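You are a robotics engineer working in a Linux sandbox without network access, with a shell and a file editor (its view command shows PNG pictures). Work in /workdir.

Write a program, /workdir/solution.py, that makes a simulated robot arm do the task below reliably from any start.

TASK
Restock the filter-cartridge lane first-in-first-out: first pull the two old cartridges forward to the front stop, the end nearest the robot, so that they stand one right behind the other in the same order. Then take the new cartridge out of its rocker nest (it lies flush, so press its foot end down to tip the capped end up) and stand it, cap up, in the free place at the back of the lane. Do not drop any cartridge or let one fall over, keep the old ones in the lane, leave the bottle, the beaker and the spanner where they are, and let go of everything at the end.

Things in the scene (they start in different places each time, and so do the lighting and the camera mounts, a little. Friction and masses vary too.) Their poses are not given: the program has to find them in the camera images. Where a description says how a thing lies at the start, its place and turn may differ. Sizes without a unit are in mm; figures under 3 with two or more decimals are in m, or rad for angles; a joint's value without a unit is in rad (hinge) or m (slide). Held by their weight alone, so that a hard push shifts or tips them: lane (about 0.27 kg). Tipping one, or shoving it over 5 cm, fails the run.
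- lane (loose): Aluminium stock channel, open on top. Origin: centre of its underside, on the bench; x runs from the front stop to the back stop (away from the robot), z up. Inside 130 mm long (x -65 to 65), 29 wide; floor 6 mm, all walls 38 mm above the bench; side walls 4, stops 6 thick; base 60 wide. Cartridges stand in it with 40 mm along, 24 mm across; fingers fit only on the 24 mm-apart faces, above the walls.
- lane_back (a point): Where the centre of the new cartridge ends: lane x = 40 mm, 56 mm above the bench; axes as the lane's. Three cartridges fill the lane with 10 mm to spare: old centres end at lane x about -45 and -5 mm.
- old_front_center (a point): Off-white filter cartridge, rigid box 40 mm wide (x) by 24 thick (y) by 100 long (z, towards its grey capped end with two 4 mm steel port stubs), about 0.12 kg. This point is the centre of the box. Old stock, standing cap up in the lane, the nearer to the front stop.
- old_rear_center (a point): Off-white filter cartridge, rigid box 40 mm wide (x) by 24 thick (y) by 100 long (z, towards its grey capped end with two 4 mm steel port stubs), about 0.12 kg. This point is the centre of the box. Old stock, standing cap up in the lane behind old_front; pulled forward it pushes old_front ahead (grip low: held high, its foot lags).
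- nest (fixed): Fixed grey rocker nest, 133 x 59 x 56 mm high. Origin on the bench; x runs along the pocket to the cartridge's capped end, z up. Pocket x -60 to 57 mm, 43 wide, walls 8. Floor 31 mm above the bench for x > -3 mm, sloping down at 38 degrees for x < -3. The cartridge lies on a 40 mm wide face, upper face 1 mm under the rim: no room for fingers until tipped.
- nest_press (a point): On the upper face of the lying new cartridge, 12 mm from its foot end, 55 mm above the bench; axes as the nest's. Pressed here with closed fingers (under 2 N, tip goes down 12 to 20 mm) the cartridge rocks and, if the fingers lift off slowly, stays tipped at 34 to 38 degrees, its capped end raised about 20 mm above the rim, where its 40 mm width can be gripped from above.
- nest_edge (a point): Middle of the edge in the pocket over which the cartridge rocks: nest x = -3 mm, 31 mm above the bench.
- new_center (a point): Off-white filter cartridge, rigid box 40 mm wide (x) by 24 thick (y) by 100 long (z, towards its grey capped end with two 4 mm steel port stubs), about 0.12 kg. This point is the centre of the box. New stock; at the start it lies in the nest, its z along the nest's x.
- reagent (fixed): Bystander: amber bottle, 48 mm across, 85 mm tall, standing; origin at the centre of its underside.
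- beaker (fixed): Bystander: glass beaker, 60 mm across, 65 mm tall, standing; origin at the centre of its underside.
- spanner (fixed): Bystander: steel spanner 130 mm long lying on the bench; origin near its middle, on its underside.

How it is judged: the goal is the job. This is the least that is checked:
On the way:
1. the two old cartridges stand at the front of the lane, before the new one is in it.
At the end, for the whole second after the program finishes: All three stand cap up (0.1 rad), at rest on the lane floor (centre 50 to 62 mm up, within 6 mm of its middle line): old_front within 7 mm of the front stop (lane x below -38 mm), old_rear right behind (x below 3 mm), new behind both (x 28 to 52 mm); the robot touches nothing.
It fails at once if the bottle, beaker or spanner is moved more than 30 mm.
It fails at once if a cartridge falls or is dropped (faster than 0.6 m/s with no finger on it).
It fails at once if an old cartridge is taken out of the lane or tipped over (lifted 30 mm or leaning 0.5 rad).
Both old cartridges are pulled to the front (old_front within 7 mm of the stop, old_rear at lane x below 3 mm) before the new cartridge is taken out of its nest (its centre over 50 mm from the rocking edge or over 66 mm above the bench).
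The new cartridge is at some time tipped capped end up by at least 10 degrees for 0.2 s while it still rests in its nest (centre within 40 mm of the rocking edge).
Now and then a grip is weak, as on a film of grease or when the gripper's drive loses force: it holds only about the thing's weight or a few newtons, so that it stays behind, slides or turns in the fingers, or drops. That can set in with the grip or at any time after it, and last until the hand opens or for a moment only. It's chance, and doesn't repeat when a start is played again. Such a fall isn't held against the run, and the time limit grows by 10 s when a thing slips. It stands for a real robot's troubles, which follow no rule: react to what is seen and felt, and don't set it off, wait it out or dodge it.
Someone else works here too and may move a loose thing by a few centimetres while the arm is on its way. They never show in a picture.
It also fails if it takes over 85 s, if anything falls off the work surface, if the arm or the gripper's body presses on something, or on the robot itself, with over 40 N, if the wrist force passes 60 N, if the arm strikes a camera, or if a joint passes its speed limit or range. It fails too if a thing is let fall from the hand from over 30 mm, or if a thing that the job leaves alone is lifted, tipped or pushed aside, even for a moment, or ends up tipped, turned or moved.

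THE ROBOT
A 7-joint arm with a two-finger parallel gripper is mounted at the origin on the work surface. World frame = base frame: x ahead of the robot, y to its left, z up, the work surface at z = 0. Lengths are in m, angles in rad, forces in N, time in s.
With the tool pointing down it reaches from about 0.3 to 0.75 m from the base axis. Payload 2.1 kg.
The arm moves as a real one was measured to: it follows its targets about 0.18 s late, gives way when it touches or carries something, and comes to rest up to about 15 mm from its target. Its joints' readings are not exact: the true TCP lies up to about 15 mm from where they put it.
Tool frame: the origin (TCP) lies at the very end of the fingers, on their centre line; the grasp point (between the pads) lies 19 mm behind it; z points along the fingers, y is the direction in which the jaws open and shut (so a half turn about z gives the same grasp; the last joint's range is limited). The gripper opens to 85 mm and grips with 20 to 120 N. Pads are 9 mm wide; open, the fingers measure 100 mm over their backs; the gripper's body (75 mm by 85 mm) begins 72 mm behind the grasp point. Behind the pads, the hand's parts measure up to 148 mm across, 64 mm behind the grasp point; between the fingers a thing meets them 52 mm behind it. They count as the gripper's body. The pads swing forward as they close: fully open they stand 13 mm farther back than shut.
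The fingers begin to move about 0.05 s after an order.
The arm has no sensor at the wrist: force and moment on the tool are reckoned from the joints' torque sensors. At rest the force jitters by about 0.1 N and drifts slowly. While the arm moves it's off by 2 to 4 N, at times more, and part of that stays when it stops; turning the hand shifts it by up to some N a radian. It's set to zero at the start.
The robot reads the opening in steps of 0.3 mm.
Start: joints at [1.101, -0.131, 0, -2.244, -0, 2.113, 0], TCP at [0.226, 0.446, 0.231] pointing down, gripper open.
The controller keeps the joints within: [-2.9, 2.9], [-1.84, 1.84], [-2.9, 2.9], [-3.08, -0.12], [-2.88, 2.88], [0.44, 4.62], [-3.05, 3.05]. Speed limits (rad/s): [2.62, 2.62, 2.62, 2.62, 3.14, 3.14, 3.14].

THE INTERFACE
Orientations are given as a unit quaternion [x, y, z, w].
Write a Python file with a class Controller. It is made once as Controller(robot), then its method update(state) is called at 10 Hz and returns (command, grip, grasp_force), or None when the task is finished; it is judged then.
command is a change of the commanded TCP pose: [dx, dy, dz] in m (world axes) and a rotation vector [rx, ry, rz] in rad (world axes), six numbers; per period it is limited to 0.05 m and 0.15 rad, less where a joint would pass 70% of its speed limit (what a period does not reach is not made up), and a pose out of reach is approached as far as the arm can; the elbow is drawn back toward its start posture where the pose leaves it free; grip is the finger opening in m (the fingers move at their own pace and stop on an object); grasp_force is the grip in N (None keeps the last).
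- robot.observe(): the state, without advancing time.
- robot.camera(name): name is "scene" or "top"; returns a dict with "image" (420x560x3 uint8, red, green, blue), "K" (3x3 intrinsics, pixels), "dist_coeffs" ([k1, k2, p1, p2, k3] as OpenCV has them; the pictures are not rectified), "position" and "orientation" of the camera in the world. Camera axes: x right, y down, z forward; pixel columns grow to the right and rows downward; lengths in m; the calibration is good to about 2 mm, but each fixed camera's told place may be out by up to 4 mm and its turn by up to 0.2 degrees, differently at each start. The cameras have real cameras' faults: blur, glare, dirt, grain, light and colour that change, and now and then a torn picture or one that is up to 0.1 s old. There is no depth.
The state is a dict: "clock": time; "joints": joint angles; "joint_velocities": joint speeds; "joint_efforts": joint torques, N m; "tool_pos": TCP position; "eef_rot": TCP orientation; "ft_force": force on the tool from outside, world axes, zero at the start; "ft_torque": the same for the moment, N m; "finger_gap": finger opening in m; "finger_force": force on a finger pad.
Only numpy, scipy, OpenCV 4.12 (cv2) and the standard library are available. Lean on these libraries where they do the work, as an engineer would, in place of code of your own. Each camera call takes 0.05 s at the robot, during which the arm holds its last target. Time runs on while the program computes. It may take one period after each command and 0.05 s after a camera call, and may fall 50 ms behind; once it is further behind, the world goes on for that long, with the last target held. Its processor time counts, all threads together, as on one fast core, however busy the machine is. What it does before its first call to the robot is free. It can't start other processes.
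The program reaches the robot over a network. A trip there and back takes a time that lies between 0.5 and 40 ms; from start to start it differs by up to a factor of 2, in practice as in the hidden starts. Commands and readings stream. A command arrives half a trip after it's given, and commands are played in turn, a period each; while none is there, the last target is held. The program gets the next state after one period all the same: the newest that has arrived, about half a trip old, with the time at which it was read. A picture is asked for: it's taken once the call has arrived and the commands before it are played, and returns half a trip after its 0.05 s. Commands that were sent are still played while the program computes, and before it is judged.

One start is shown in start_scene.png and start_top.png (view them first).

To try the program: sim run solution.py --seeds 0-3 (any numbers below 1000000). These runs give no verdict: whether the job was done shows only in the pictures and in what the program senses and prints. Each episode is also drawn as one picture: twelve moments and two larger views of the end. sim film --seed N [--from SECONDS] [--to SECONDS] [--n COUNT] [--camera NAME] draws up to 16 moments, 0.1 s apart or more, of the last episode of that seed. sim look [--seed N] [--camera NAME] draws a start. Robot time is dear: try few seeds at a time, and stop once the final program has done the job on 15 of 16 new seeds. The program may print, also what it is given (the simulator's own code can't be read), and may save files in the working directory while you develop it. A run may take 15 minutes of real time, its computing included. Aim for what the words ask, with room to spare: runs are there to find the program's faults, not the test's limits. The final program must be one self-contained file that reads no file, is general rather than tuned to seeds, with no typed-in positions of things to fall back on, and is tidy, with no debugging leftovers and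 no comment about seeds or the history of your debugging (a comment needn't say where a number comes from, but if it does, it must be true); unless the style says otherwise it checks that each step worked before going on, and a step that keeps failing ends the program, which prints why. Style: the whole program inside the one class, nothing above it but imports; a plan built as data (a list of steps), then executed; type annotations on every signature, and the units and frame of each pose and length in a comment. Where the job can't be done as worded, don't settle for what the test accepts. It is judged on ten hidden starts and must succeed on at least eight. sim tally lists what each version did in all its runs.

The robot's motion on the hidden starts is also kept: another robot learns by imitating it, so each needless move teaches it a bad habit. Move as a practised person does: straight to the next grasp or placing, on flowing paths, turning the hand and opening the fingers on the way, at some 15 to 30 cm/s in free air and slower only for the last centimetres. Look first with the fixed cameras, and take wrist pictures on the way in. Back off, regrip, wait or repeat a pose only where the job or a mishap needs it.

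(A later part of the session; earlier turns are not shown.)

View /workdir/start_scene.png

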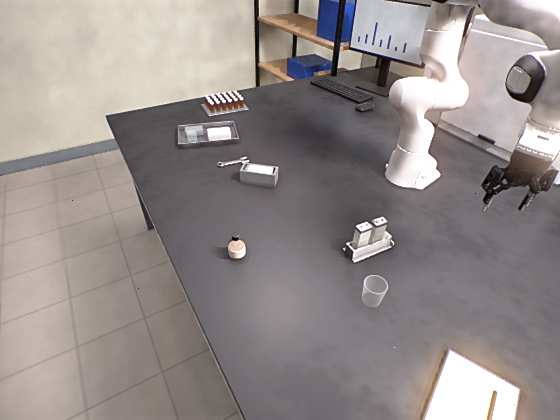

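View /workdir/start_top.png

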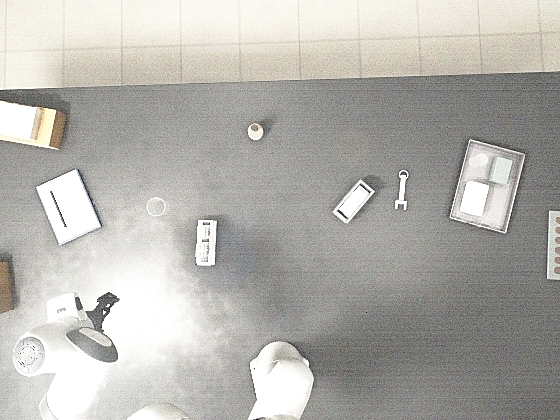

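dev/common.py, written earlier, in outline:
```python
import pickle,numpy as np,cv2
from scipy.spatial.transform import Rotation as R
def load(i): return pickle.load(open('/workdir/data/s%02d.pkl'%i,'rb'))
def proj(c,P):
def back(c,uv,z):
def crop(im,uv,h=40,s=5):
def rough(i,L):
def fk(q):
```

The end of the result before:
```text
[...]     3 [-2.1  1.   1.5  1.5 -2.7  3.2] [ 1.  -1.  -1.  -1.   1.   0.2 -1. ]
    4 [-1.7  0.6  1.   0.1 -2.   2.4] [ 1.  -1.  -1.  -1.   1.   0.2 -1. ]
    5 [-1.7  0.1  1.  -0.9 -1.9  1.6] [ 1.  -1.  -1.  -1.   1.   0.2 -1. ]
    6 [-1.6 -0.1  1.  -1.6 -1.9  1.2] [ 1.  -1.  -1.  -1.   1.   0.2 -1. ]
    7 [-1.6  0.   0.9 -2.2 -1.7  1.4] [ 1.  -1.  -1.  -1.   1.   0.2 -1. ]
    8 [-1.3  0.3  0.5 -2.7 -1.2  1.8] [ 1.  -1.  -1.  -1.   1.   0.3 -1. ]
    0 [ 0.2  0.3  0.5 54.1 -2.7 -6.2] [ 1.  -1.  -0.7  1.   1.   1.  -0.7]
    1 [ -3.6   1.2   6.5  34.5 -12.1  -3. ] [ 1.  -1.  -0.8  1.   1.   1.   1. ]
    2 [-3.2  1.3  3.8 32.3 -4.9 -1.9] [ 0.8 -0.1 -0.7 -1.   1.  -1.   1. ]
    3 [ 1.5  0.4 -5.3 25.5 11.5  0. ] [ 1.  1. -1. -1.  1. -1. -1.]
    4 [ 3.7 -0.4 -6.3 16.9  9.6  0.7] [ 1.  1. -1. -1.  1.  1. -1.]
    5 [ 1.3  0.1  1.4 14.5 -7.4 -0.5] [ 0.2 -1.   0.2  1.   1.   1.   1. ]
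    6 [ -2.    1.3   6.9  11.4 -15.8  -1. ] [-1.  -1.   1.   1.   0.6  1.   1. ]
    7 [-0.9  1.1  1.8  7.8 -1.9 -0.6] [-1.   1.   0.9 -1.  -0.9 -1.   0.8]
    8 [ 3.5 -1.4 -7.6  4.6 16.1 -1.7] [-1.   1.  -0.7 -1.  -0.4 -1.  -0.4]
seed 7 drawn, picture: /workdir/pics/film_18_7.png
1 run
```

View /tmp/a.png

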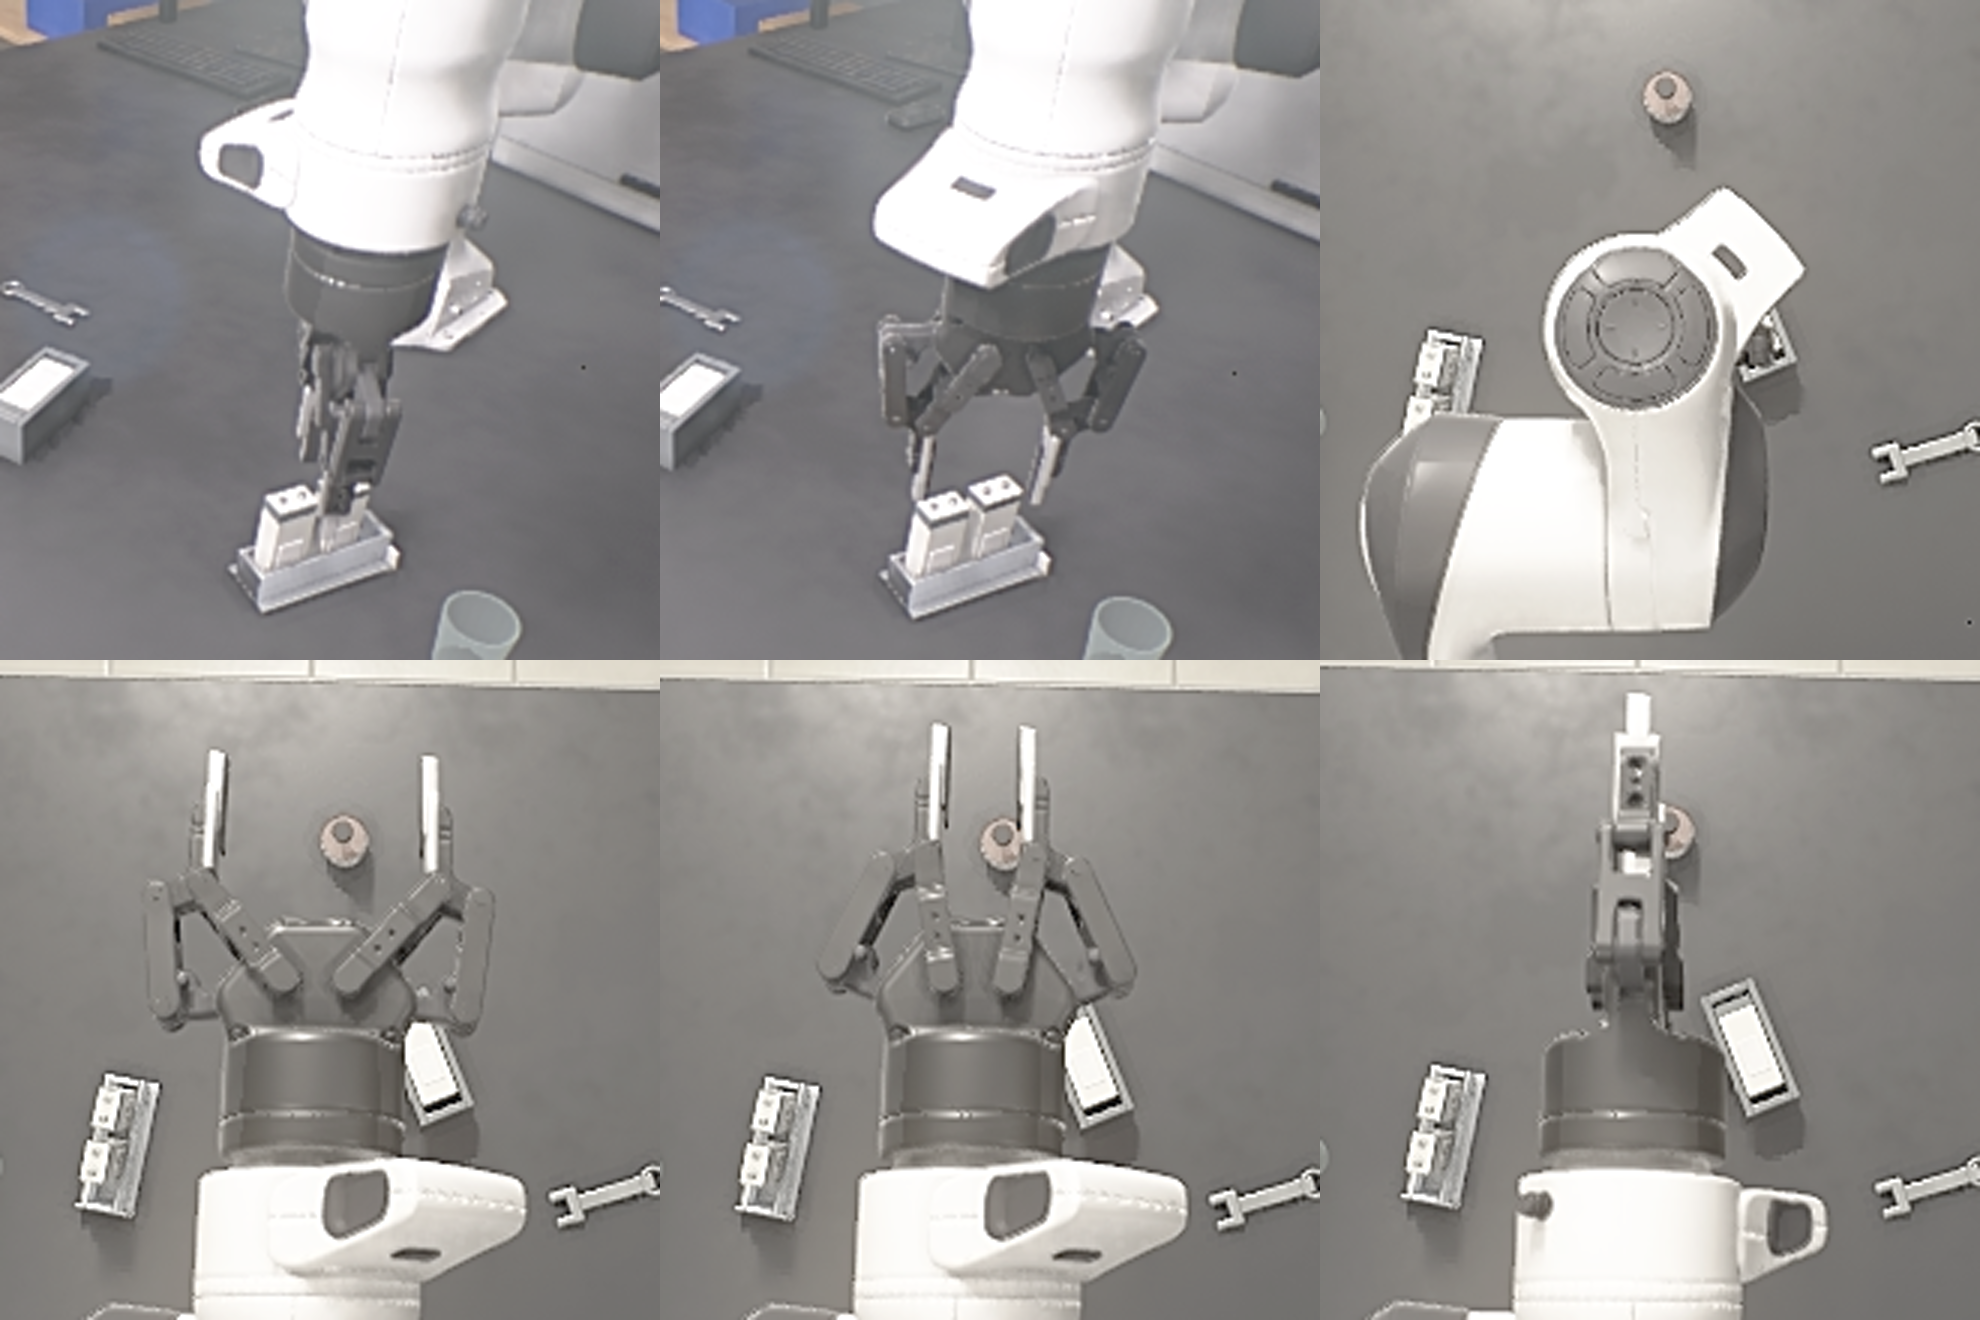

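```bash
cd /workdir/dev; cat > plant.py <<'E'
from common import *
from scipy.optimize import least_squares
Q0=np.array([1.101,-0.131,0,-2.244,0,2.113,0])
MS=[4.97,.647,3.23,3.59,1.23,1.67,.735,1.0]
CM=np.array([[.004,.002,-.05],[-.003,-.029,.003],[.028,.039,-.067],[-.053,.104,.027],[-.012,.041,-.038],[.06,-.014,-.01],[.01,-.004,.06],[0,0,.17]])
def mass(q):
    F=fk(q);M=np.zeros((7,7))
    for i,(m,c) in enumerate(zip(MS,CM)):
        k=min(i,6);p=F[k][:3,:3]@c+F[k][:3,3];J=jac(q,p);J[:,k+1:]=0
        M+=m*J[:3].T@J[:3]+m*(.006 if i<5 else .002)*J[3:].T@J[3:]
    return M
def tcp(q):
    T=fk(q)[-1];return T[:3,3]+.2984*T[:3,2],R.from_matrix(T[:3,:3])
def ik(qc,c,kn):
    p,r=tcp(qc);P=p+c[:3];Q=R.from_rotvec(c[3:])*r
    J=jac(qc,p);q=qc+(np.eye(7)-np.linalg.pinv(J)@J)@(Q0-qc)*kn
    for _ in range(3):
        p,r=tcp(q);q=q+np.linalg.pinv(jac(q,p))@np.r_[P-p,(Q*r.inv()).as_rotvec()]
    return q
def logs():
    l,_=pickle.load(open('../data/ex_0.4595.pkl','rb'));a=[(s,c[0]) for s,c,_ in l if c and s['clock']<12.3]
    l,_=pickle.load(open('../data/ex2.pkl','rb'));b=[(x[0],x[-1]) for x in l if x[0]['clock']<17]
    return a,b
if __name__=='__main__':
  for L in logs():
    for kn in(.02,.05,.1,.2,.4):
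        qc=Q0.copy();E=[]
        for s,c in L:
            E.append(qc-s['joints']-.23*s['joint_velocities']);qc=ik(qc,c,kn)
        print(kn,np.std(E,0)*1e3)
E
python3 plant.py
```

```text
0.02 [161.2052  32.942  170.636   31.2548  81.3234  22.0734  64.4826]
0.05 [161.7951  32.6254 170.1303  31.2537  79.2987  22.0239  63.227 ]
0.1 [168.1481  32.1994 175.1309  31.2258  77.5371  21.8481  62.2132]
0.2 [177.9307  31.8797 183.7231  31.1929  76.5846  21.6547  61.7476]
0.4 [185.3534  31.6356 190.3795  31.1673  76.2143  21.5275  61.6775]
0.02 [ 99.3384  28.6306 110.4598  35.1238  68.9945  19.578   46.6496]
0.05 [103.62    28.7191 108.7935  35.1251  68.4597  19.6197  47.3104]
0.1 [107.6959  28.7626 107.5886  35.1132  68.7967  19.6195  48.3118]
0.2 [111.0134  28.7599 107.0797  35.0936  69.3501  19.583   49.1862]
0.4 [112.5345  28.6841 106.8105  35.0748  69.5818  19.5315  49.5242]
```

```bash
cd /workdir/dev; sed -i 's/@(Q0-qc)\*kn/@((Q0-qc)*np.array([0,0,1,0,0,0,0]))*kn/' plant.py; python3 plant.py
```

```text
0.02 [77.3588 26.7296 84.2672 30.9737 45.7262 20.1542 43.1404]
0.05 [24.319  24.6355 25.9453 30.8048 21.9773 19.2981 29.6222]
0.1 [19.7192 23.8073 14.2568 30.713  15.4004 18.8342 24.0049]
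0.2 [34.7886 23.5093 33.7712 30.6769 19.1027 18.6311 23.0129]
0.4 [43.6786 23.4325 46.2845 30.6673 21.7639 18.5722 23.4029]
0.02 [69.017  25.8858 76.6204 34.8788 25.042  18.7224 24.4299]
0.05 [28.7805 25.3614 33.5594 34.8218 16.9361 18.4888 17.0648]
0.1 [22.0602 25.452  22.2473 34.8301 16.7254 18.4997 16.4897]
0.2 [55.573  25.4782 62.3863 34.8245 22.4232 18.4804 20.2212]
0.4 [76.8514 25.5078 88.1516 34.8205 27.344  18.4641 23.4754]
```

```bash
cd /workdir/dev; cat > plantfit.py <<'E'
from plant import *
import sys
def prep(L,kn):
    qc=Q0.copy();C=[qc];t=[]
    for s,c in L: qc=ik(qc,c,kn);C.append(qc)
    t=np.array([s['clock'] for s,c in L]);start=np.r_[t[1:]-.1,t[-1]+.1]
    return t,start,np.array(C),np.array([s['joints'] for s,c in L]),np.array([mass(s['joints']) for s,c in L]),np.array([s['joint_efforts'] for s,c in L])
def sim(P,t,start,C,Qm,M,tau,dt=.005):
    n=len(P);K,D,F,A=[np.exp(P[:,7*i:7*i+7]) for i in range(4)];B=P[:,28:35];dl=P[:,35:36]
    q=np.tile(Qm[0],(n,1));v=np.zeros((n,7));out=[q]
    kt=np.c_[start,start+.0999].ravel();kt=np.maximum.accumulate(kt);kv=np.stack([C[:-1],C[1:]],1).reshape(-1,7)
    for k in range(1,len(t)):
        m=max(1,round((t[k]-t[k-1])/dt));h=(t[k]-t[k-1])/m
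        MM=M[k]+np.eye(7)*(A+h*D)[:,None,:];Mi=np.linalg.inv(MM);dg=1/np.einsum('nii->ni',Mi);f=np.zeros((n,7))
        for j in range(m):
            tt=t[k-1]+h*(j+1)-dl[:,0]
            qc=np.stack([np.interp(tt,kt,kv[:,i]) for i in range(7)],1)
            vf=v+h*np.einsum('nij,nj->ni',Mi,K*(qc-q+B)-D*v)
            for _ in range(3):
                vv=vf+h*np.einsum('nij,nj->ni',Mi,f);f=np.clip(f-.6*vv*dg/h,-F*K,F*K)
            v=vf+h*np.einsum('nij,nj->ni',Mi,f);q=q+h*v
        out.append(q)
    return np.stack(out,1)
if __name__=='__main__':
  K=np.array([200,200,200,200,60,60,30.])
  P0=np.r_[np.log(K),np.log(K*.18),np.log([.005,.015,.005,.015,.01,.012,.015]),np.log([.2]*7),np.zeros(7),.03]
  res=[]
  for L in logs():
    d=prep(L,.085);Qm=d[3];J=np.array([jac(q,tcp(q)[0]) for q in Qm]);W=np.array([1,1,1,.2,.2,.2])[:,None]*J*1e3
    S=np.r_[[.7]*28,[.005]*7,.03]
    def r(P): return np.c_[np.einsum('tij,ntj->nti',W,sim(P,*d)-Qm).reshape(len(P),-1),(P-P0)/S*2]
    def jc(p):
        R_=r(np.vstack([p,p+np.diag(S*.02)]));return ((R_[1:]-R_[0])/(S*.02)[:,None]).T
    o=least_squares(lambda p:r(p[None])[0],P0,jc,x_scale=S,max_nfev=20);p=o.x
    K,D,F,A=[np.exp(p[7*i:7*i+7]) for i in range(4)]
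    print('rms',o.fun[:-36].reshape(-1,6).std(0),'\nK',K,'\ntau',D/K,'\nF',F,'\nA',A,'\nB',p[28:]);res.append(p)
  np.save('plant.npy',res)
E
time python3 plantfit.py
```

```text
rms [1.9183 1.3935 2.3405 0.7023 0.8115 0.9187] 
K [429.8777 208.7651 352.2221 337.794  103.1855   8.9254  49.3832] 
tau [0.102  0.1918 0.0859 0.1876 0.0793 0.2241 0.1288] 
F [0.0055 0.0082 0.0019 0.0139 0.0195 0.0119 0.0228] 
A [0.1949 0.2939 0.2174 0.2753 0.1651 0.1278 0.1078] 
B [ 0.0008 -0.0028 -0.0036 -0.0042 -0.0078  0.0046  0.0065  0.0932]
rms [2.8276 2.0945 3.7829 1.2057 1.7134 0.5294] 
K [ 540.8653  373.5921  257.6868 1489.5817  147.7396   53.517    41.2539] 
tau [0.1082 0.1589 0.0983 0.1602 0.0372 0.1459 0.1409] 
F [0.0019 0.0082 0.0021 0.0127 0.0192 0.0099 0.0208] 
A [0.1794 0.1407 0.2346 0.2002 0.1557 0.4057 0.1447] 
B [-0.0014  0.0018 -0.0007  0.0052 -0.0027 -0.0013  0.0028  0.0676]

real	0m10.759s
user	0m19.744s
sys	0m0.055s
```

```bash
cd /workdir/dev; python3 -c "import matplotlib" ; cat >> common.py <<'E'
def plot(series,t,path,w=1800,h=200):
    ims=[]
    for S in series:
        im=np.full((h,w,3),255,np.uint8);S=np.atleast_2d(S);lo,hi=S.min(),S.max()+1e-9
        y=lambda v:(h-10-(v-lo)/(hi-lo)*(h-20))
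        x=lambda v:(v-t[0])/(t[-1]-t[0])*(w-1)
        cv2.line(im,(0,int(y(0))),(w,int(y(0))),(180,180,180))
        for k in range(int(t[0])+1,int(t[-1])+1): cv2.line(im,(int(x(k)),0),(int(x(k)),h),(220,220,220));cv2.putText(im,str(k),(int(x(k)),h-2),0,.35,(0,0,0))
        for s,c in zip(S,[(0,0,255),(0,150,0),(255,0,0),(0,0,0)]): cv2.polylines(im,[np.c_[x(t),y(s)].astype(np.int32)],False,c,1,16)
        cv2.putText(im,'%.3g..%.3g'%(lo,hi),(2,14),0,.5,(0,0,0));im[-1]=0;ims.append(im)
    cv2.imwrite(path,np.vstack(ims))
E
python3 - <<'E'
from plantfit import *
P=np.load('plant.npy');d=prep(logs()[1],.085);t,st,C,Qm=d[:4];S=sim(P[1:],*d)[0]
V=np.array([s['joint_velocities'] for s,c in logs()[1]])
plot([np.array([C[:-1,i]-Qm[:,i],C[:-1,i]-S[:,i],.23*V[:,i]]).clip(-.06,.06)*1e3 for i in range(7)],t,'/tmp/a.png')
E
```

View /tmp/a.png

```text
Traceback (most recent call last):
  File "<string>", line 1, in <module>
    import matplotlib
ModuleNotFoundError: No module named 'matplotlib'
```

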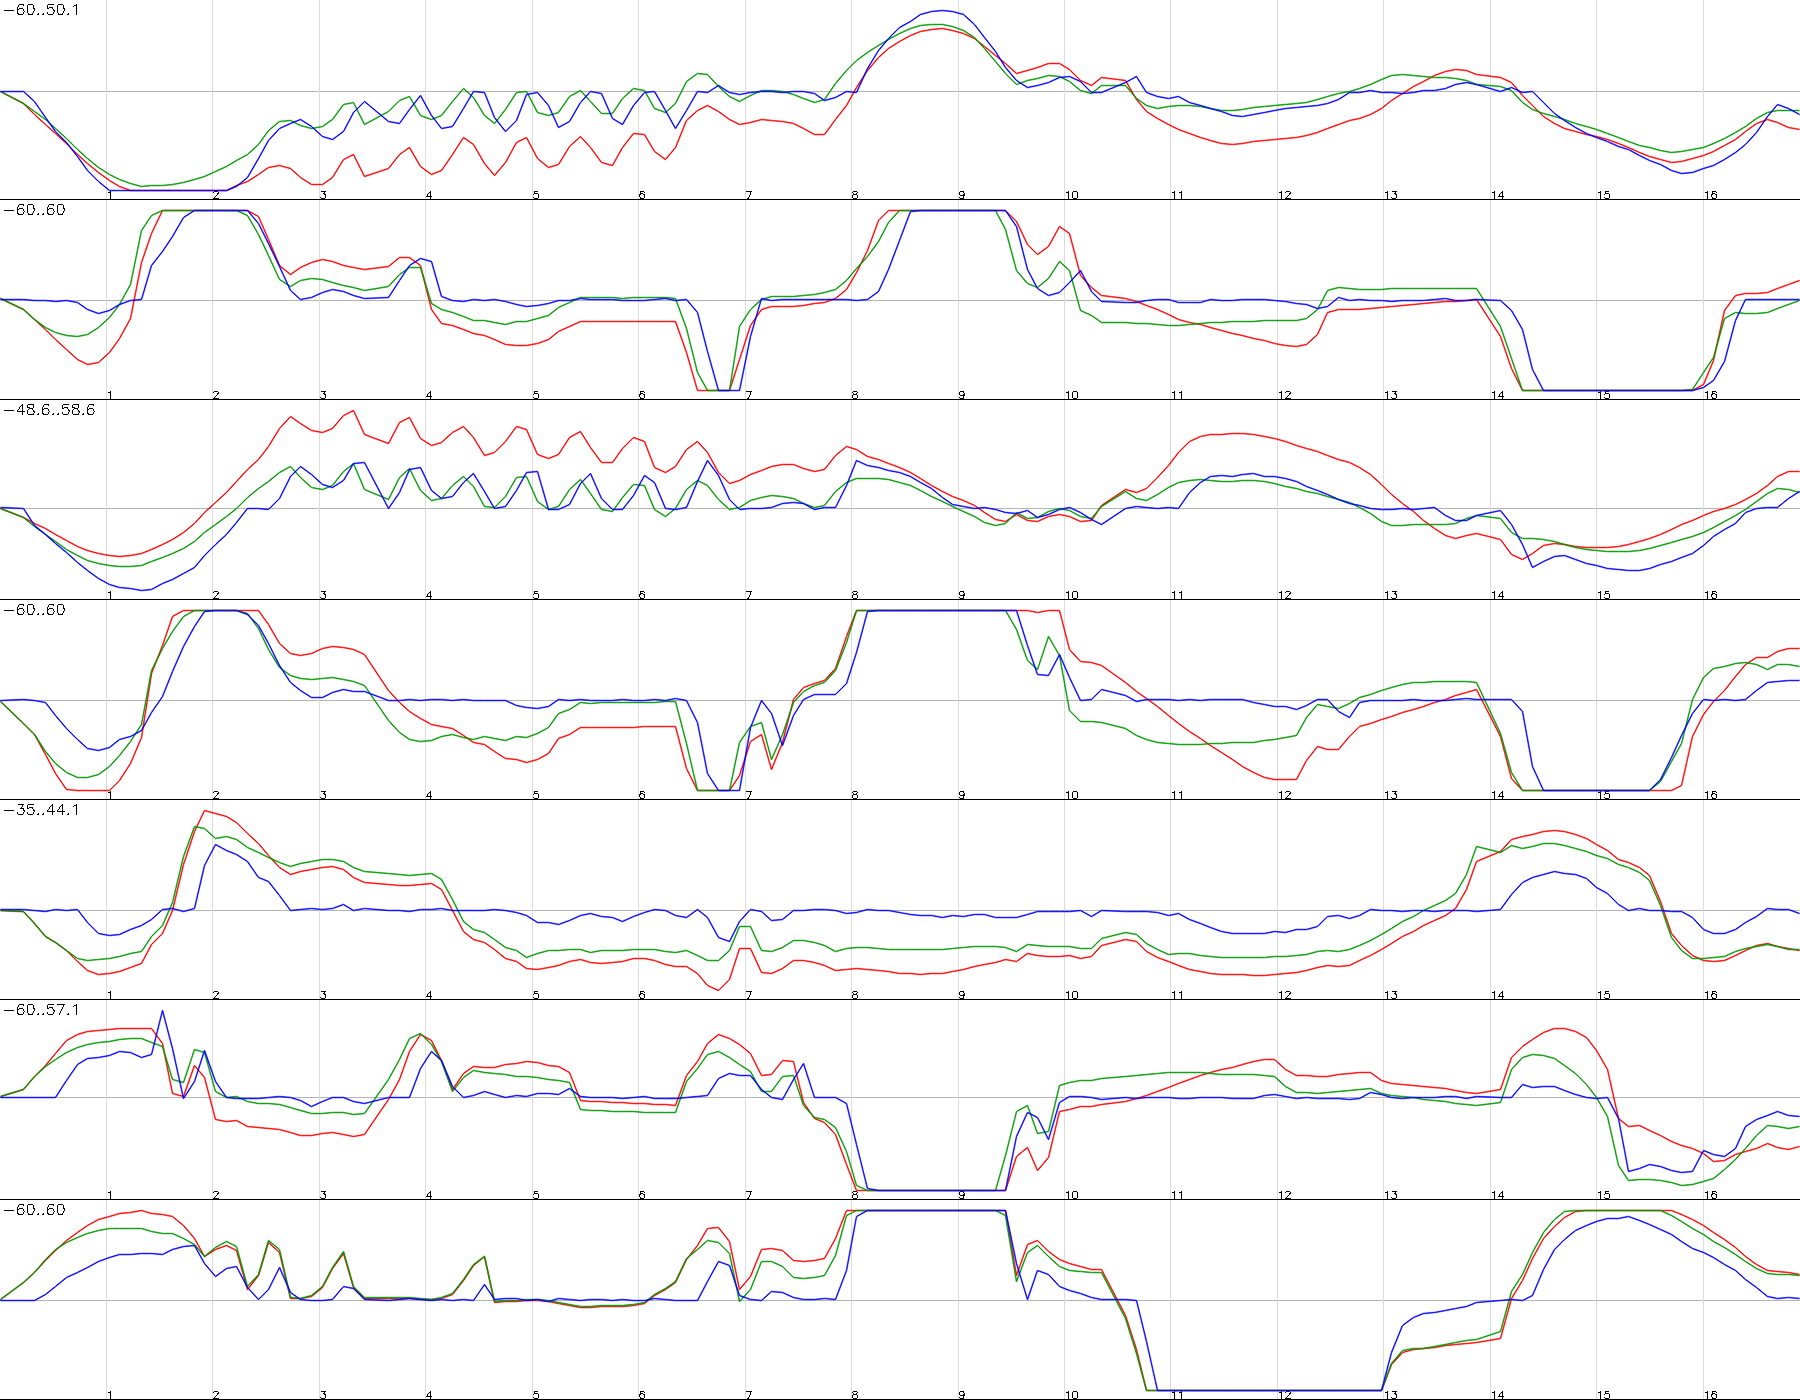

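```bash
cd /workdir/dev; cat > plantfit2.py <<'E'
from plantfit import *
def mats(P,q):
    T=fk(q)[-1];J=jac(q,T[:3,3]+.107*T[:3,2]);A,B=J[:3].T@J[:3],J[3:].T@J[3:];E=np.exp(P)
    K=np.eye(7)*E[:,None,0:7]+E[:,36,None,None]*A+E[:,37,None,None]*B
    D=np.eye(7)*E[:,None,7:14]+E[:,38,None,None]*A+E[:,39,None,None]*B
    return K,D
mv=lambda A,x:np.einsum('nij,nj->ni',A,x)
def sim(P,t,start,C,Qm,M,tau,dt=.005):
    n=len(P);F,A=[np.exp(P[:,7*i:7*i+7]) for i in(2,3)];B=P[:,28:35];dl=P[:,35:36]
    q=np.tile(Qm[0],(n,1));v=np.zeros((n,7));out=[q]
    kt=np.c_[start,start+.0999].ravel();kt=np.maximum.accumulate(kt);kv=np.stack([C[:-1],C[1:]],1).reshape(-1,7)
    f=np.zeros((n,7))
    for k in range(1,len(t)):
        m=max(1,round((t[k]-t[k-1])/dt));h=(t[k]-t[k-1])/m;K,D=mats(P,Qm[k])
        MM=M[k]+np.eye(7)*A[:,None,:]+h*D;Mi=np.linalg.inv(MM);dg=1/np.einsum('nii->ni',Mi)
        FF=F+P[:,40:41]*np.abs(tau[k])
        for j in range(m):
            tt=t[k-1]+h*(j+1)-dl[:,0]
            qc=np.stack([np.interp(tt,kt,kv[:,i]) for i in range(7)],1)
            vf=v+h*mv(Mi,mv(K,qc-q)+B-mv(D,v))
            for _ in range(3):
                vv=vf+h*mv(Mi,f);f=np.clip(f-.6*vv*dg/h,-FF,FF)
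            v=vf+h*mv(Mi,f);q=q+h*v
        out.append(q)
    return np.stack(out,1)
if __name__=='__main__':
  P0=np.r_[np.log([40,30,50,25,35,25,10]),np.log([4,6,5,5,3,2,1]),np.log([.5,1,.5,1,.7,.4,.4]),np.log([.2]*7),np.zeros(7),.03,np.log([400,15,37,2]),0]
  res=[]
  for L in logs():
    d=prep(L,.085);Qm=d[3];J=np.array([jac(q,tcp(q)[0]) for q in Qm]);W=np.array([1,1,1,.2,.2,.2])[:,None]*J*1e3
    S=np.r_[[.3]*14,[.7]*14,[.2]*7,.03,[.5]*4,.01]
    def r(P): return np.c_[np.einsum('tij,ntj->nti',W,sim(P,*d)-Qm).reshape(len(P),-1),(P-P0)/S*2]
    def jc(p):
        R_=r(np.vstack([p,p+np.diag(S*.02)]));return ((R_[1:]-R_[0])/(S*.02)[:,None]).T
    o=least_squares(lambda p:r(p[None])[0],P0,jc,x_scale=S,max_nfev=25);p=o.x
    K,D,F,A=[np.exp(p[7*i:7*i+7]) for i in range(4)]
    print('rms',o.fun[:-41].reshape(-1,6).std(0),'\nK',K,'\nD',D,'\nF',F,'\nA',A,'\nB',p[28:36],np.exp(p[36:40]),p[40]);res.append(p)
  np.save('plant2.npy',res)
E
time python3 plantfit2.py
```

```text
rms [0.3322 0.5145 0.3314 0.1837 0.2111 0.3059] 
K [36.2545 26.8463 45.0859 23.1387 33.7883 20.9279  8.7468] 
D [4.4194 5.4177 5.2465 5.9706 2.952  2.1961 1.4242] 
F [0.5046 0.875  0.4522 0.9287 1.0155 0.3911 0.5616] 
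A [0.2082 0.1506 0.1889 0.1688 0.1841 0.1846 0.0943] 
B [ 0.0014  0.0665 -0.0298  0.3289 -0.1     0.1052  0.1298  0.066 ] [367.6032  16.8246  42.6002   2.5191] 0.008436308157789871
rms [0.572  0.4987 0.3983 0.1747 0.1513 0.1525] 
K [34.2888 29.088  45.1877 24.3214 35.1907 24.6535  8.5305] 
D [5.1687 6.7668 5.4325 5.9736 2.9964 2.963  1.3604] 
F [0.8085 1.1702 0.5905 1.342  0.9639 0.422  0.4581] 
A [0.1619 0.1622 0.2276 0.1277 0.1619 0.176  0.0852] 
B [-0.2322  0.0228 -0.2889  0.2384 -0.1426  0.0928  0.1076  0.0565] [391.3635  13.0687  41.2746   1.8884] -0.0027663836099122447

real	0m14.915s
user	0m23.635s
sys	0m0.040s
```

```bash
cd /workdir/dev; cat > tune.py <<'E'
from plant import *
from scipy.optimize import differential_evolution
import sys
rng=np.random.default_rng(0)
KQ=np.array([40,30,50,25,35,25,10.]);DQ=np.array([4.7,6,5.3,6,3,2.5,1.4]);F0=np.array([.62,1.0,.52,1.1,1.0,.41,.5])
cfg=[[.3,.16,-.05,-2.2,.02,2.36,.27],[-.15,.5,-.05,-1.7,.05,2.2,-.3],[.5,.0,0,-2.55,0,2.55,.6],[.2,.35,0,-2.0,0,2.35,0]]
n=32;Js=[];Ks=[];Ds=[];Ms=[]
for i in range(n):
    q=np.array(cfg[i%4]);T=fk(q)[-1];Jf=jac(q,T[:3,3]+.107*T[:3,2]);Js.append(jac(q,tcp(q)[0]))
    Ks.append(np.diag(KQ)+Jf.T@np.diag([400]*3+[15]*3)@Jf);Ds.append(np.diag(DQ)+Jf.T@np.diag([41]*3+[2.1]*3)@Jf);Ms.append(mass(q)+np.eye(7)*.17)
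J,K,D,M=map(np.array,(Js,Ks,Ds,Ms));Ji=np.linalg.pinv(J);N=np.eye(7)-Ji@J;Ki=np.linalg.inv(K)
F=F0*np.exp(rng.normal(0,.18,(n,7))+rng.normal(0,.15,(n,1)));B=rng.normal(0,.18,(n,7));Kt=K*rng.uniform(.88,1.05,(n,1,1))
h=.0125;Mi=np.linalg.inv(M+h*D);dg=1/np.einsum('nii->ni',Mi);dl=rng.uniform(.035,.085,(n,1))
mv=lambda A,x:np.matmul(A,x[...,None])[...,0]
ref=[np.zeros((n,6))];w=[np.zeros(6)];marks=[]
def seg(d,k,hold,wm,tag):
    p=ref[-1];u=np.linspace(0,1,k+1)[1:];u=u*u*(3-2*u)
    for a in u: ref.append(p+a*d);w.append(np.array(wm))
    for i in range(hold): ref.append(p+d);w.append(np.array([1,1,1,.1,.1,.1])*(i>=3))
    marks.append((tag,len(ref)-1))
rd=lambda s:rng.normal(0,1,(n,6))*np.array(s)
z=np.array([0,0,1,0,0,0.]);x=np.array([1,0,0,0,0,0.]);lat=[.7,.7,0,.05,.05,.05]
seg(rd([.1,.15,.02,.05,.05,.4]),14,4,[0]*6,'long')
seg(rd([.004,.004,.002,.005,.005,.01])-.02*z,4,0,[0]*6,'');seg(-.05*z,6,7,lat,'down')
seg(.003*z,2,0,[0]*6,'');seg(-.045*x+rd([0,.01,0,0,0,0]),10,5,[0,0,.7,.05,.05,.05],'pull')
seg(.07*z,6,0,np.array(lat)*.3,'')
seg(rd([.1,.15,.02,.05,.05,.4]),14,0,[0]*6,'');seg(-.06*z,6,4,[0]*6,'hover')
seg(rd([.003,.003,.001,.005,.005,.01]),3,6,[0]*6,'small')
seg(-.04*z,9,6,lat,'insert')
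ref=np.array(ref);w=np.array(w)
def run(p,show=False):
    tau,al,a,wd,kp,ki,kis,es,lead,mem,kif,acc=p
    q=np.zeros((n,7));v=q.copy();f=q.copy();qc=q.copy();old=q.copy();u=q.copy();s=q.copy();E=[];U=0
    r2=np.random.default_rng(1);off=np.linspace(-.2,.2,n);dq0=q.copy()
    for t in range(1,len(ref)):
        vm=v+r2.normal(0,.003,(n,7));e=ref[t-1]-mv(J,q);E.append(e)
        eq=mv(Ji,e-tau*mv(J,vm));d=ref[t]-ref[t-1];dq=mv(Ji,d)
        drive=np.tanh((dq+a*eq)/wd)
        s=drive+mem*(1-np.abs(drive))*s
        un=al*F0*s+lead*mv(D-tau*K,dq)*10+kp*mv(K,eq)+acc*mv(M,dq-dq0)*100;dq0=dq
        slow=1/(1+(np.linalg.norm(mv(J,vm)[:,:3],axis=1,keepdims=True)/.05)**2)
        c=d+mv(J,mv(Ki,un-u+kis*F0*np.tanh(eq/es)*np.exp(-(vm/.01)**2))+eq*(kif+(ki-kif)*slow));u=un
        U=U+np.mean((c-d)[:,:3]**2)
        prev=old;old=qc
        qc=qc+mv(Ji,c)-.085*N[:,:,2]*(qc[:,2]*1+off)[:,None]
        for j in range(8):
            ph=((j+1)*h-dl)/.1
            cmd=np.where(ph<0,old+(old-prev)*ph,old+(qc-old)*ph)
            vf=v+h*mv(Mi,mv(Kt,cmd-q)+B-mv(D,v))
            for _ in range(3): f=np.clip(f-.6*(vf+h*mv(Mi,f))*dg/h,-F,F)
            v=vf+h*mv(Mi,f);q=q+h*v
    E.append(ref[-1]-mv(J,q));E=np.array(E)*1e3
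    if show:
        for tag,k in marks:
            if tag: print(tag,np.sqrt((E[k]**2).mean(0)).round(1),np.abs(E[k]).max(0).round(1))
        print('cmd',np.sqrt(U/len(ref))*1e3)
        plot([np.r_[E[:,i,:3].T.clip(-8,8)] for i in range(0,32,5)],np.arange(len(E))*.1,'/tmp/a.png')
    c=np.sqrt(((E*w[:,None])**2).sum()/n/(w[:,:3]**2).sum())+.08*np.sqrt(U/len(ref))*1e3
    return c if np.isfinite(c) else 1e3
if __name__=='__main__':
    print(run([.2,0,0,1,0,.25,0,1,0,0,.1,0],True))
    b=[(.1,.3),(.3,1.2),(0,1),(.0002,.004),(0,1.),(0,.5),(0,.4),(.0005,.006),(0,1.2),(0,1),(0,.3),(0,.6)]
    o=differential_evolution(run,b,popsize=6,maxiter=45,workers=4,updating='deferred',seed=0,polish=False)
    print(o.x.round(4).tolist(),run(o.x,True))
E
time OMP_NUM_THREADS=1 OPENBLAS_NUM_THREADS=1 python3 tune.py
```

View /tmp/a.png

```text
long [1.7 3.8 1.3 4.  2.  6.6] [ 4.8 10.8  2.3  6.2  4.9 14.7]
down [2.5 1.  1.6 4.1 2.9 5.1] [ 6.   3.4  4.3 13.2  6.7 14.6]
pull [0.8 1.  1.4 3.2 1.7 5.2] [ 1.8  2.6  2.7  9.7  3.7 14.3]
hover [3.4 2.5 4.4 4.8 6.1 4.9] [ 6.7  6.7  7.8  9.3 14.5  9.5]
small [1.5 1.1 0.6 3.8 2.8 4.2] [ 3.7  2.7  2.  12.4  6.1  9.1]
insert [2.  0.8 0.8 2.3 2.  2.4] [3.6 1.7 2.3 8.4 5.1 7.9]
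cmd 0.770671763763559
1.892012018108598
long [1.  0.6 0.5 1.4 2.2 3.4] [3.3 1.2 1.3 2.5 6.9 8.9]
down [0.8 0.4 0.6 1.2 1.9 2.2] [2.1 1.  1.9 2.7 5.3 4.8]
pull [0.5 0.4 0.3 1.4 1.1 1.8] [1.1 1.  1.  5.2 2.2 5.1]
hover [0.6 0.5 0.9 2.3 1.5 2.1] [1.6 1.1 2.2 4.5 3.4 5.8]
small [0.7 0.4 0.5 1.2 1.4 2.1] [2.8 1.1 1.5 3.3 4.1 4.7]
insert [0.4 0.3 0.6 1.2 0.9 1.6] [1.  0.8 1.1 3.  1.8 4.6]
cmd 1.935464124559227
[0.1203, 1.0744, 0.1897, 0.0037, 0.5779, 0.1069, 0.0188, 0.0044, 1.1394, 0.9326, 0.008, 0.5344] 0.8241414010855291

real	0m49.001s
user	2m54.109s
sys	0m0.181s
```

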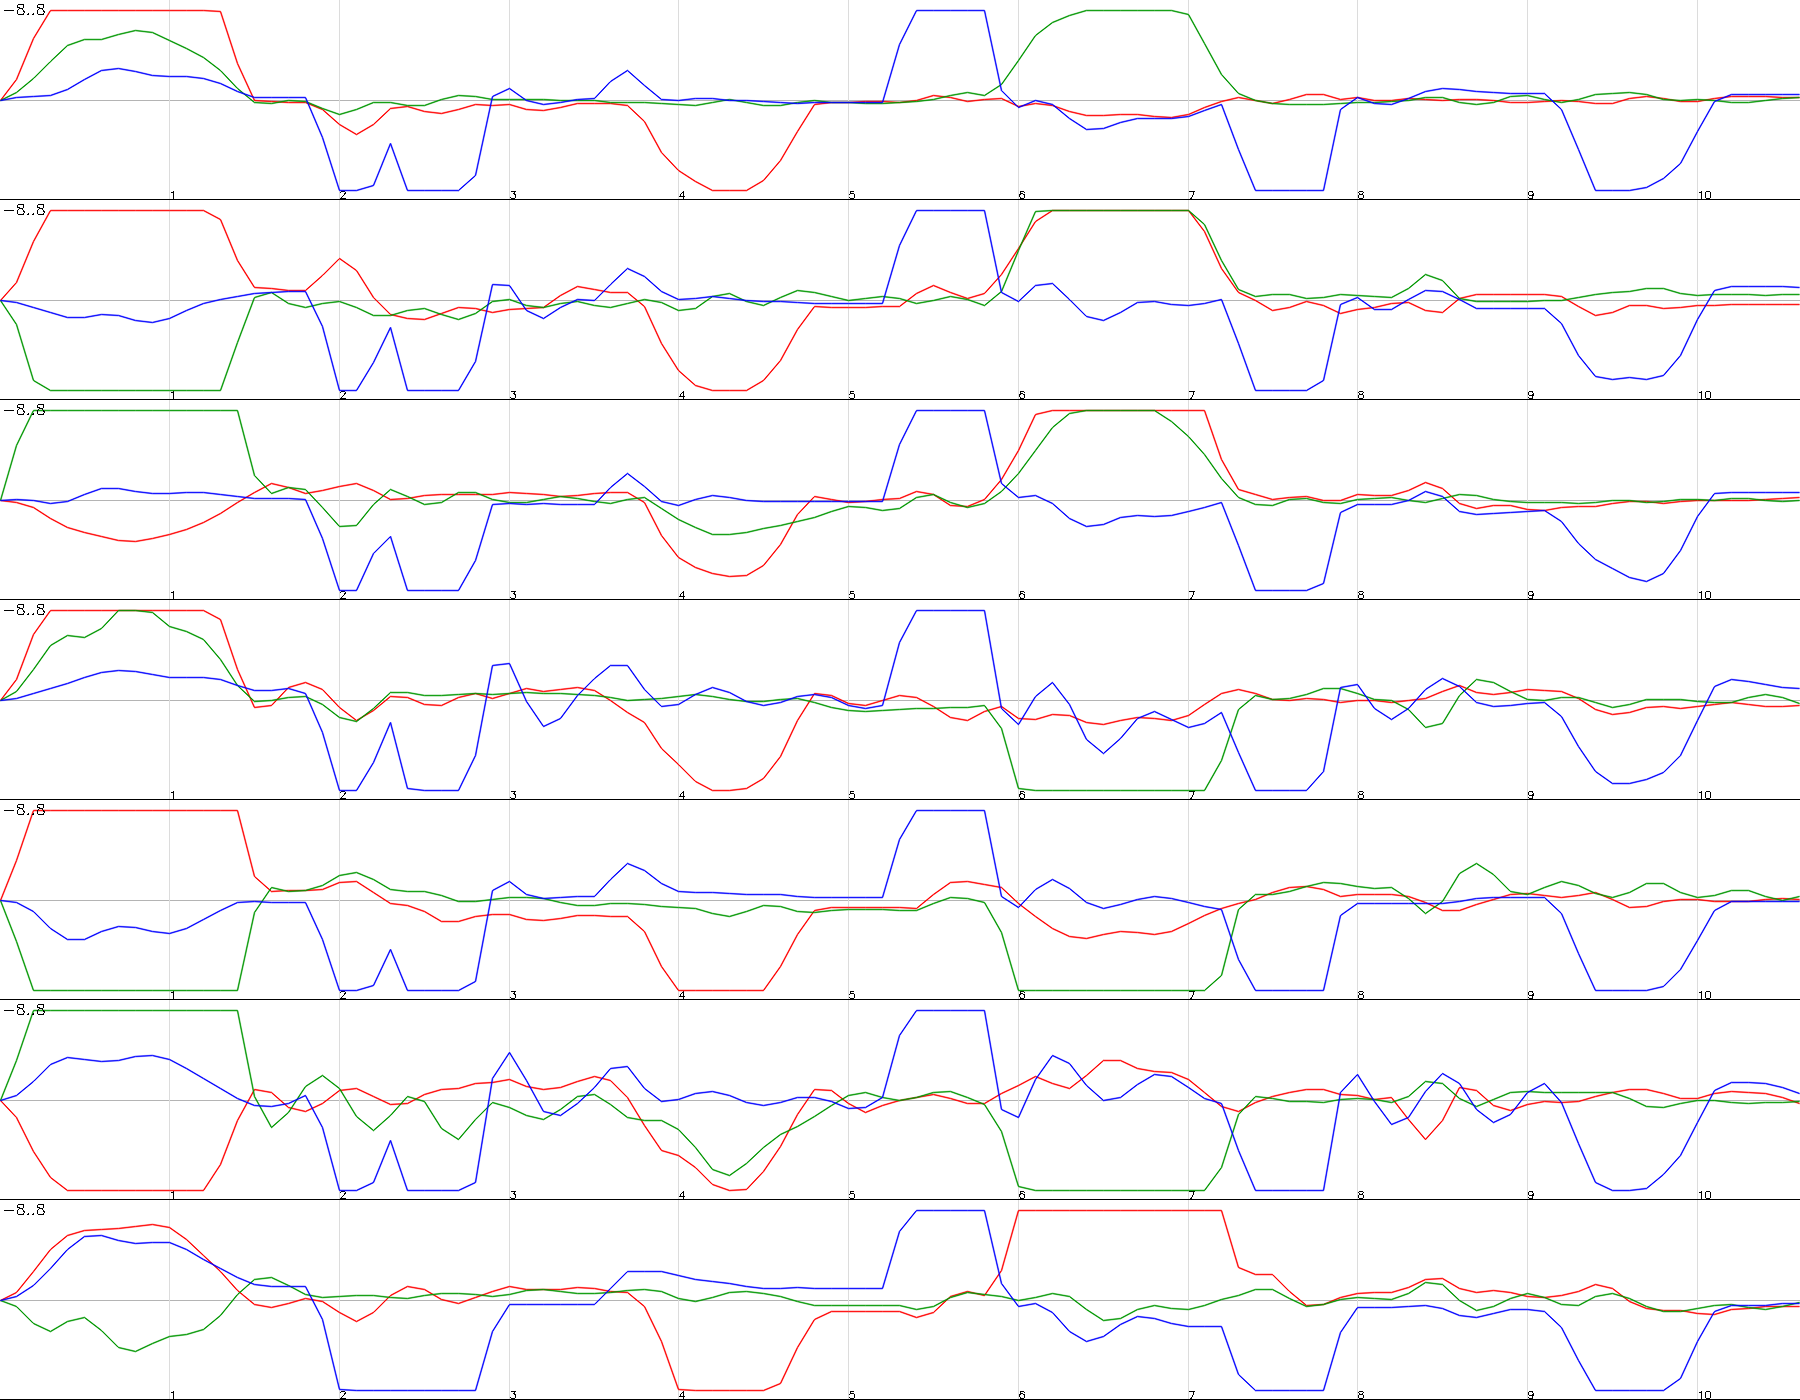

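```bash
cd /workdir/dev; python3 - <<'E'
s=open('tune.py').read()
s=s.replace("tau,al,a,wd,kp,ki,kis,es,lead,mem,kif,acc=p","tau,al,a,wd,kp,ki,lead,mem,acc,arm=p;kis=0;es=1;kif=0;Mh=acc*J[:,:3].transpose(0,2,1)@J[:,:3]+arm*np.eye(7)")
s=s.replace("acc*mv(M,dq-dq0)","mv(Mh,dq-dq0)").replace("    print(run([.2,0,0,1,0,.25,0,1,0,0,.1,0],True))\n","")
s=s.replace("b=[(.1,.3),(.3,1.2),(0,1),(.0002,.004),(0,1.),(0,.5),(0,.4),(.0005,.006),(0,1.2),(0,1),(0,.3),(0,.6)]","b=[(.08,.2),(.6,1.2),(0,.6),(.001,.008),(0,1.),(.08,.3),(.99,1.01),(.99,1),(0,8),(0,.3)]")
open('tune2.py','w').write(s)
E
OMP_NUM_THREADS=1 OPENBLAS_NUM_THREADS=1 python3 tune2.py
python3 - <<'E'
from common import *
log,shots=pickle.load(open('../data/ex2.pkl','rb'))
# rectified views of the hand in its own frame, 4 px/mm
ims=[]
for i,ax in((5,1),(6,1),(7,0)):
    s=shots[i];p=s['state']['tool_pos'];q=R.from_quat(s['state']['eef_rot']);print(s['state']['finger_gap'])
    u,z=np.meshgrid(np.arange(-90,90,.25),np.arange(10,-270,-.25));P=np.zeros(u.shape+(3,));P[...,ax]=u;P[...,2]=z
    uv=proj(s['top'][0],p+q.apply(P.reshape(-1,3)*1e-3)).reshape(u.shape+(2,)).astype(np.float32)
    im=cv2.remap(s['top'][0]['image'],uv,None,cv2.INTER_CUBIC)[...,::-1];im=(255*(im/255.)**.7).astype(np.uint8).copy()
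    for k in range(0,-270,-20): cv2.line(im,(0,(10-k)*4),(720,(10-k)*4),(0,200,255));cv2.putText(im,str(k),(0,(10-k)*4),0,.5,(0,0,255))
    for k in range(-80,90,20): cv2.line(im,((k+90)*4,0),((k+90)*4,1200),(0,200,255));cv2.putText(im,str(k),((k+90)*4,12),0,.5,(0,0,255))
    ims.append(im)
cv2.imwrite('/tmp/a.png',np.hstack(ims))
E
```

View /tmp/a.png

```text
long [1.1 0.7 0.6 1.5 2.2 3.7] [ 2.7  1.6  1.2  3.7  5.1 12.8]
down [0.6 0.4 0.6 1.7 1.9 3. ] [1.7 1.1 1.5 3.9 5.6 8.3]
pull [0.6 0.5 0.5 1.6 1.4 2.3] [1.3 1.4 1.6 5.2 2.9 5.6]
hover [0.6 0.5 0.7 1.8 2.3 2. ] [1.  1.2 1.9 4.4 4.1 4. ]
small [0.6 0.4 0.5 1.2 1.5 2.2] [2.1 1.3 1.2 2.8 3.6 5.6]
insert [0.4 0.3 0.6 0.9 1.3 1.3] [0.8 1.1 1.5 2.5 2.5 4. ]
cmd 1.5876129885701673
[0.1284, 1.0074, 0.2671, 0.0054, 0.4684, 0.0874, 0.995, 0.9922, 2.7672, 0.2764] 0.8278909239013656
0.084952
0.030044
0.060088
```

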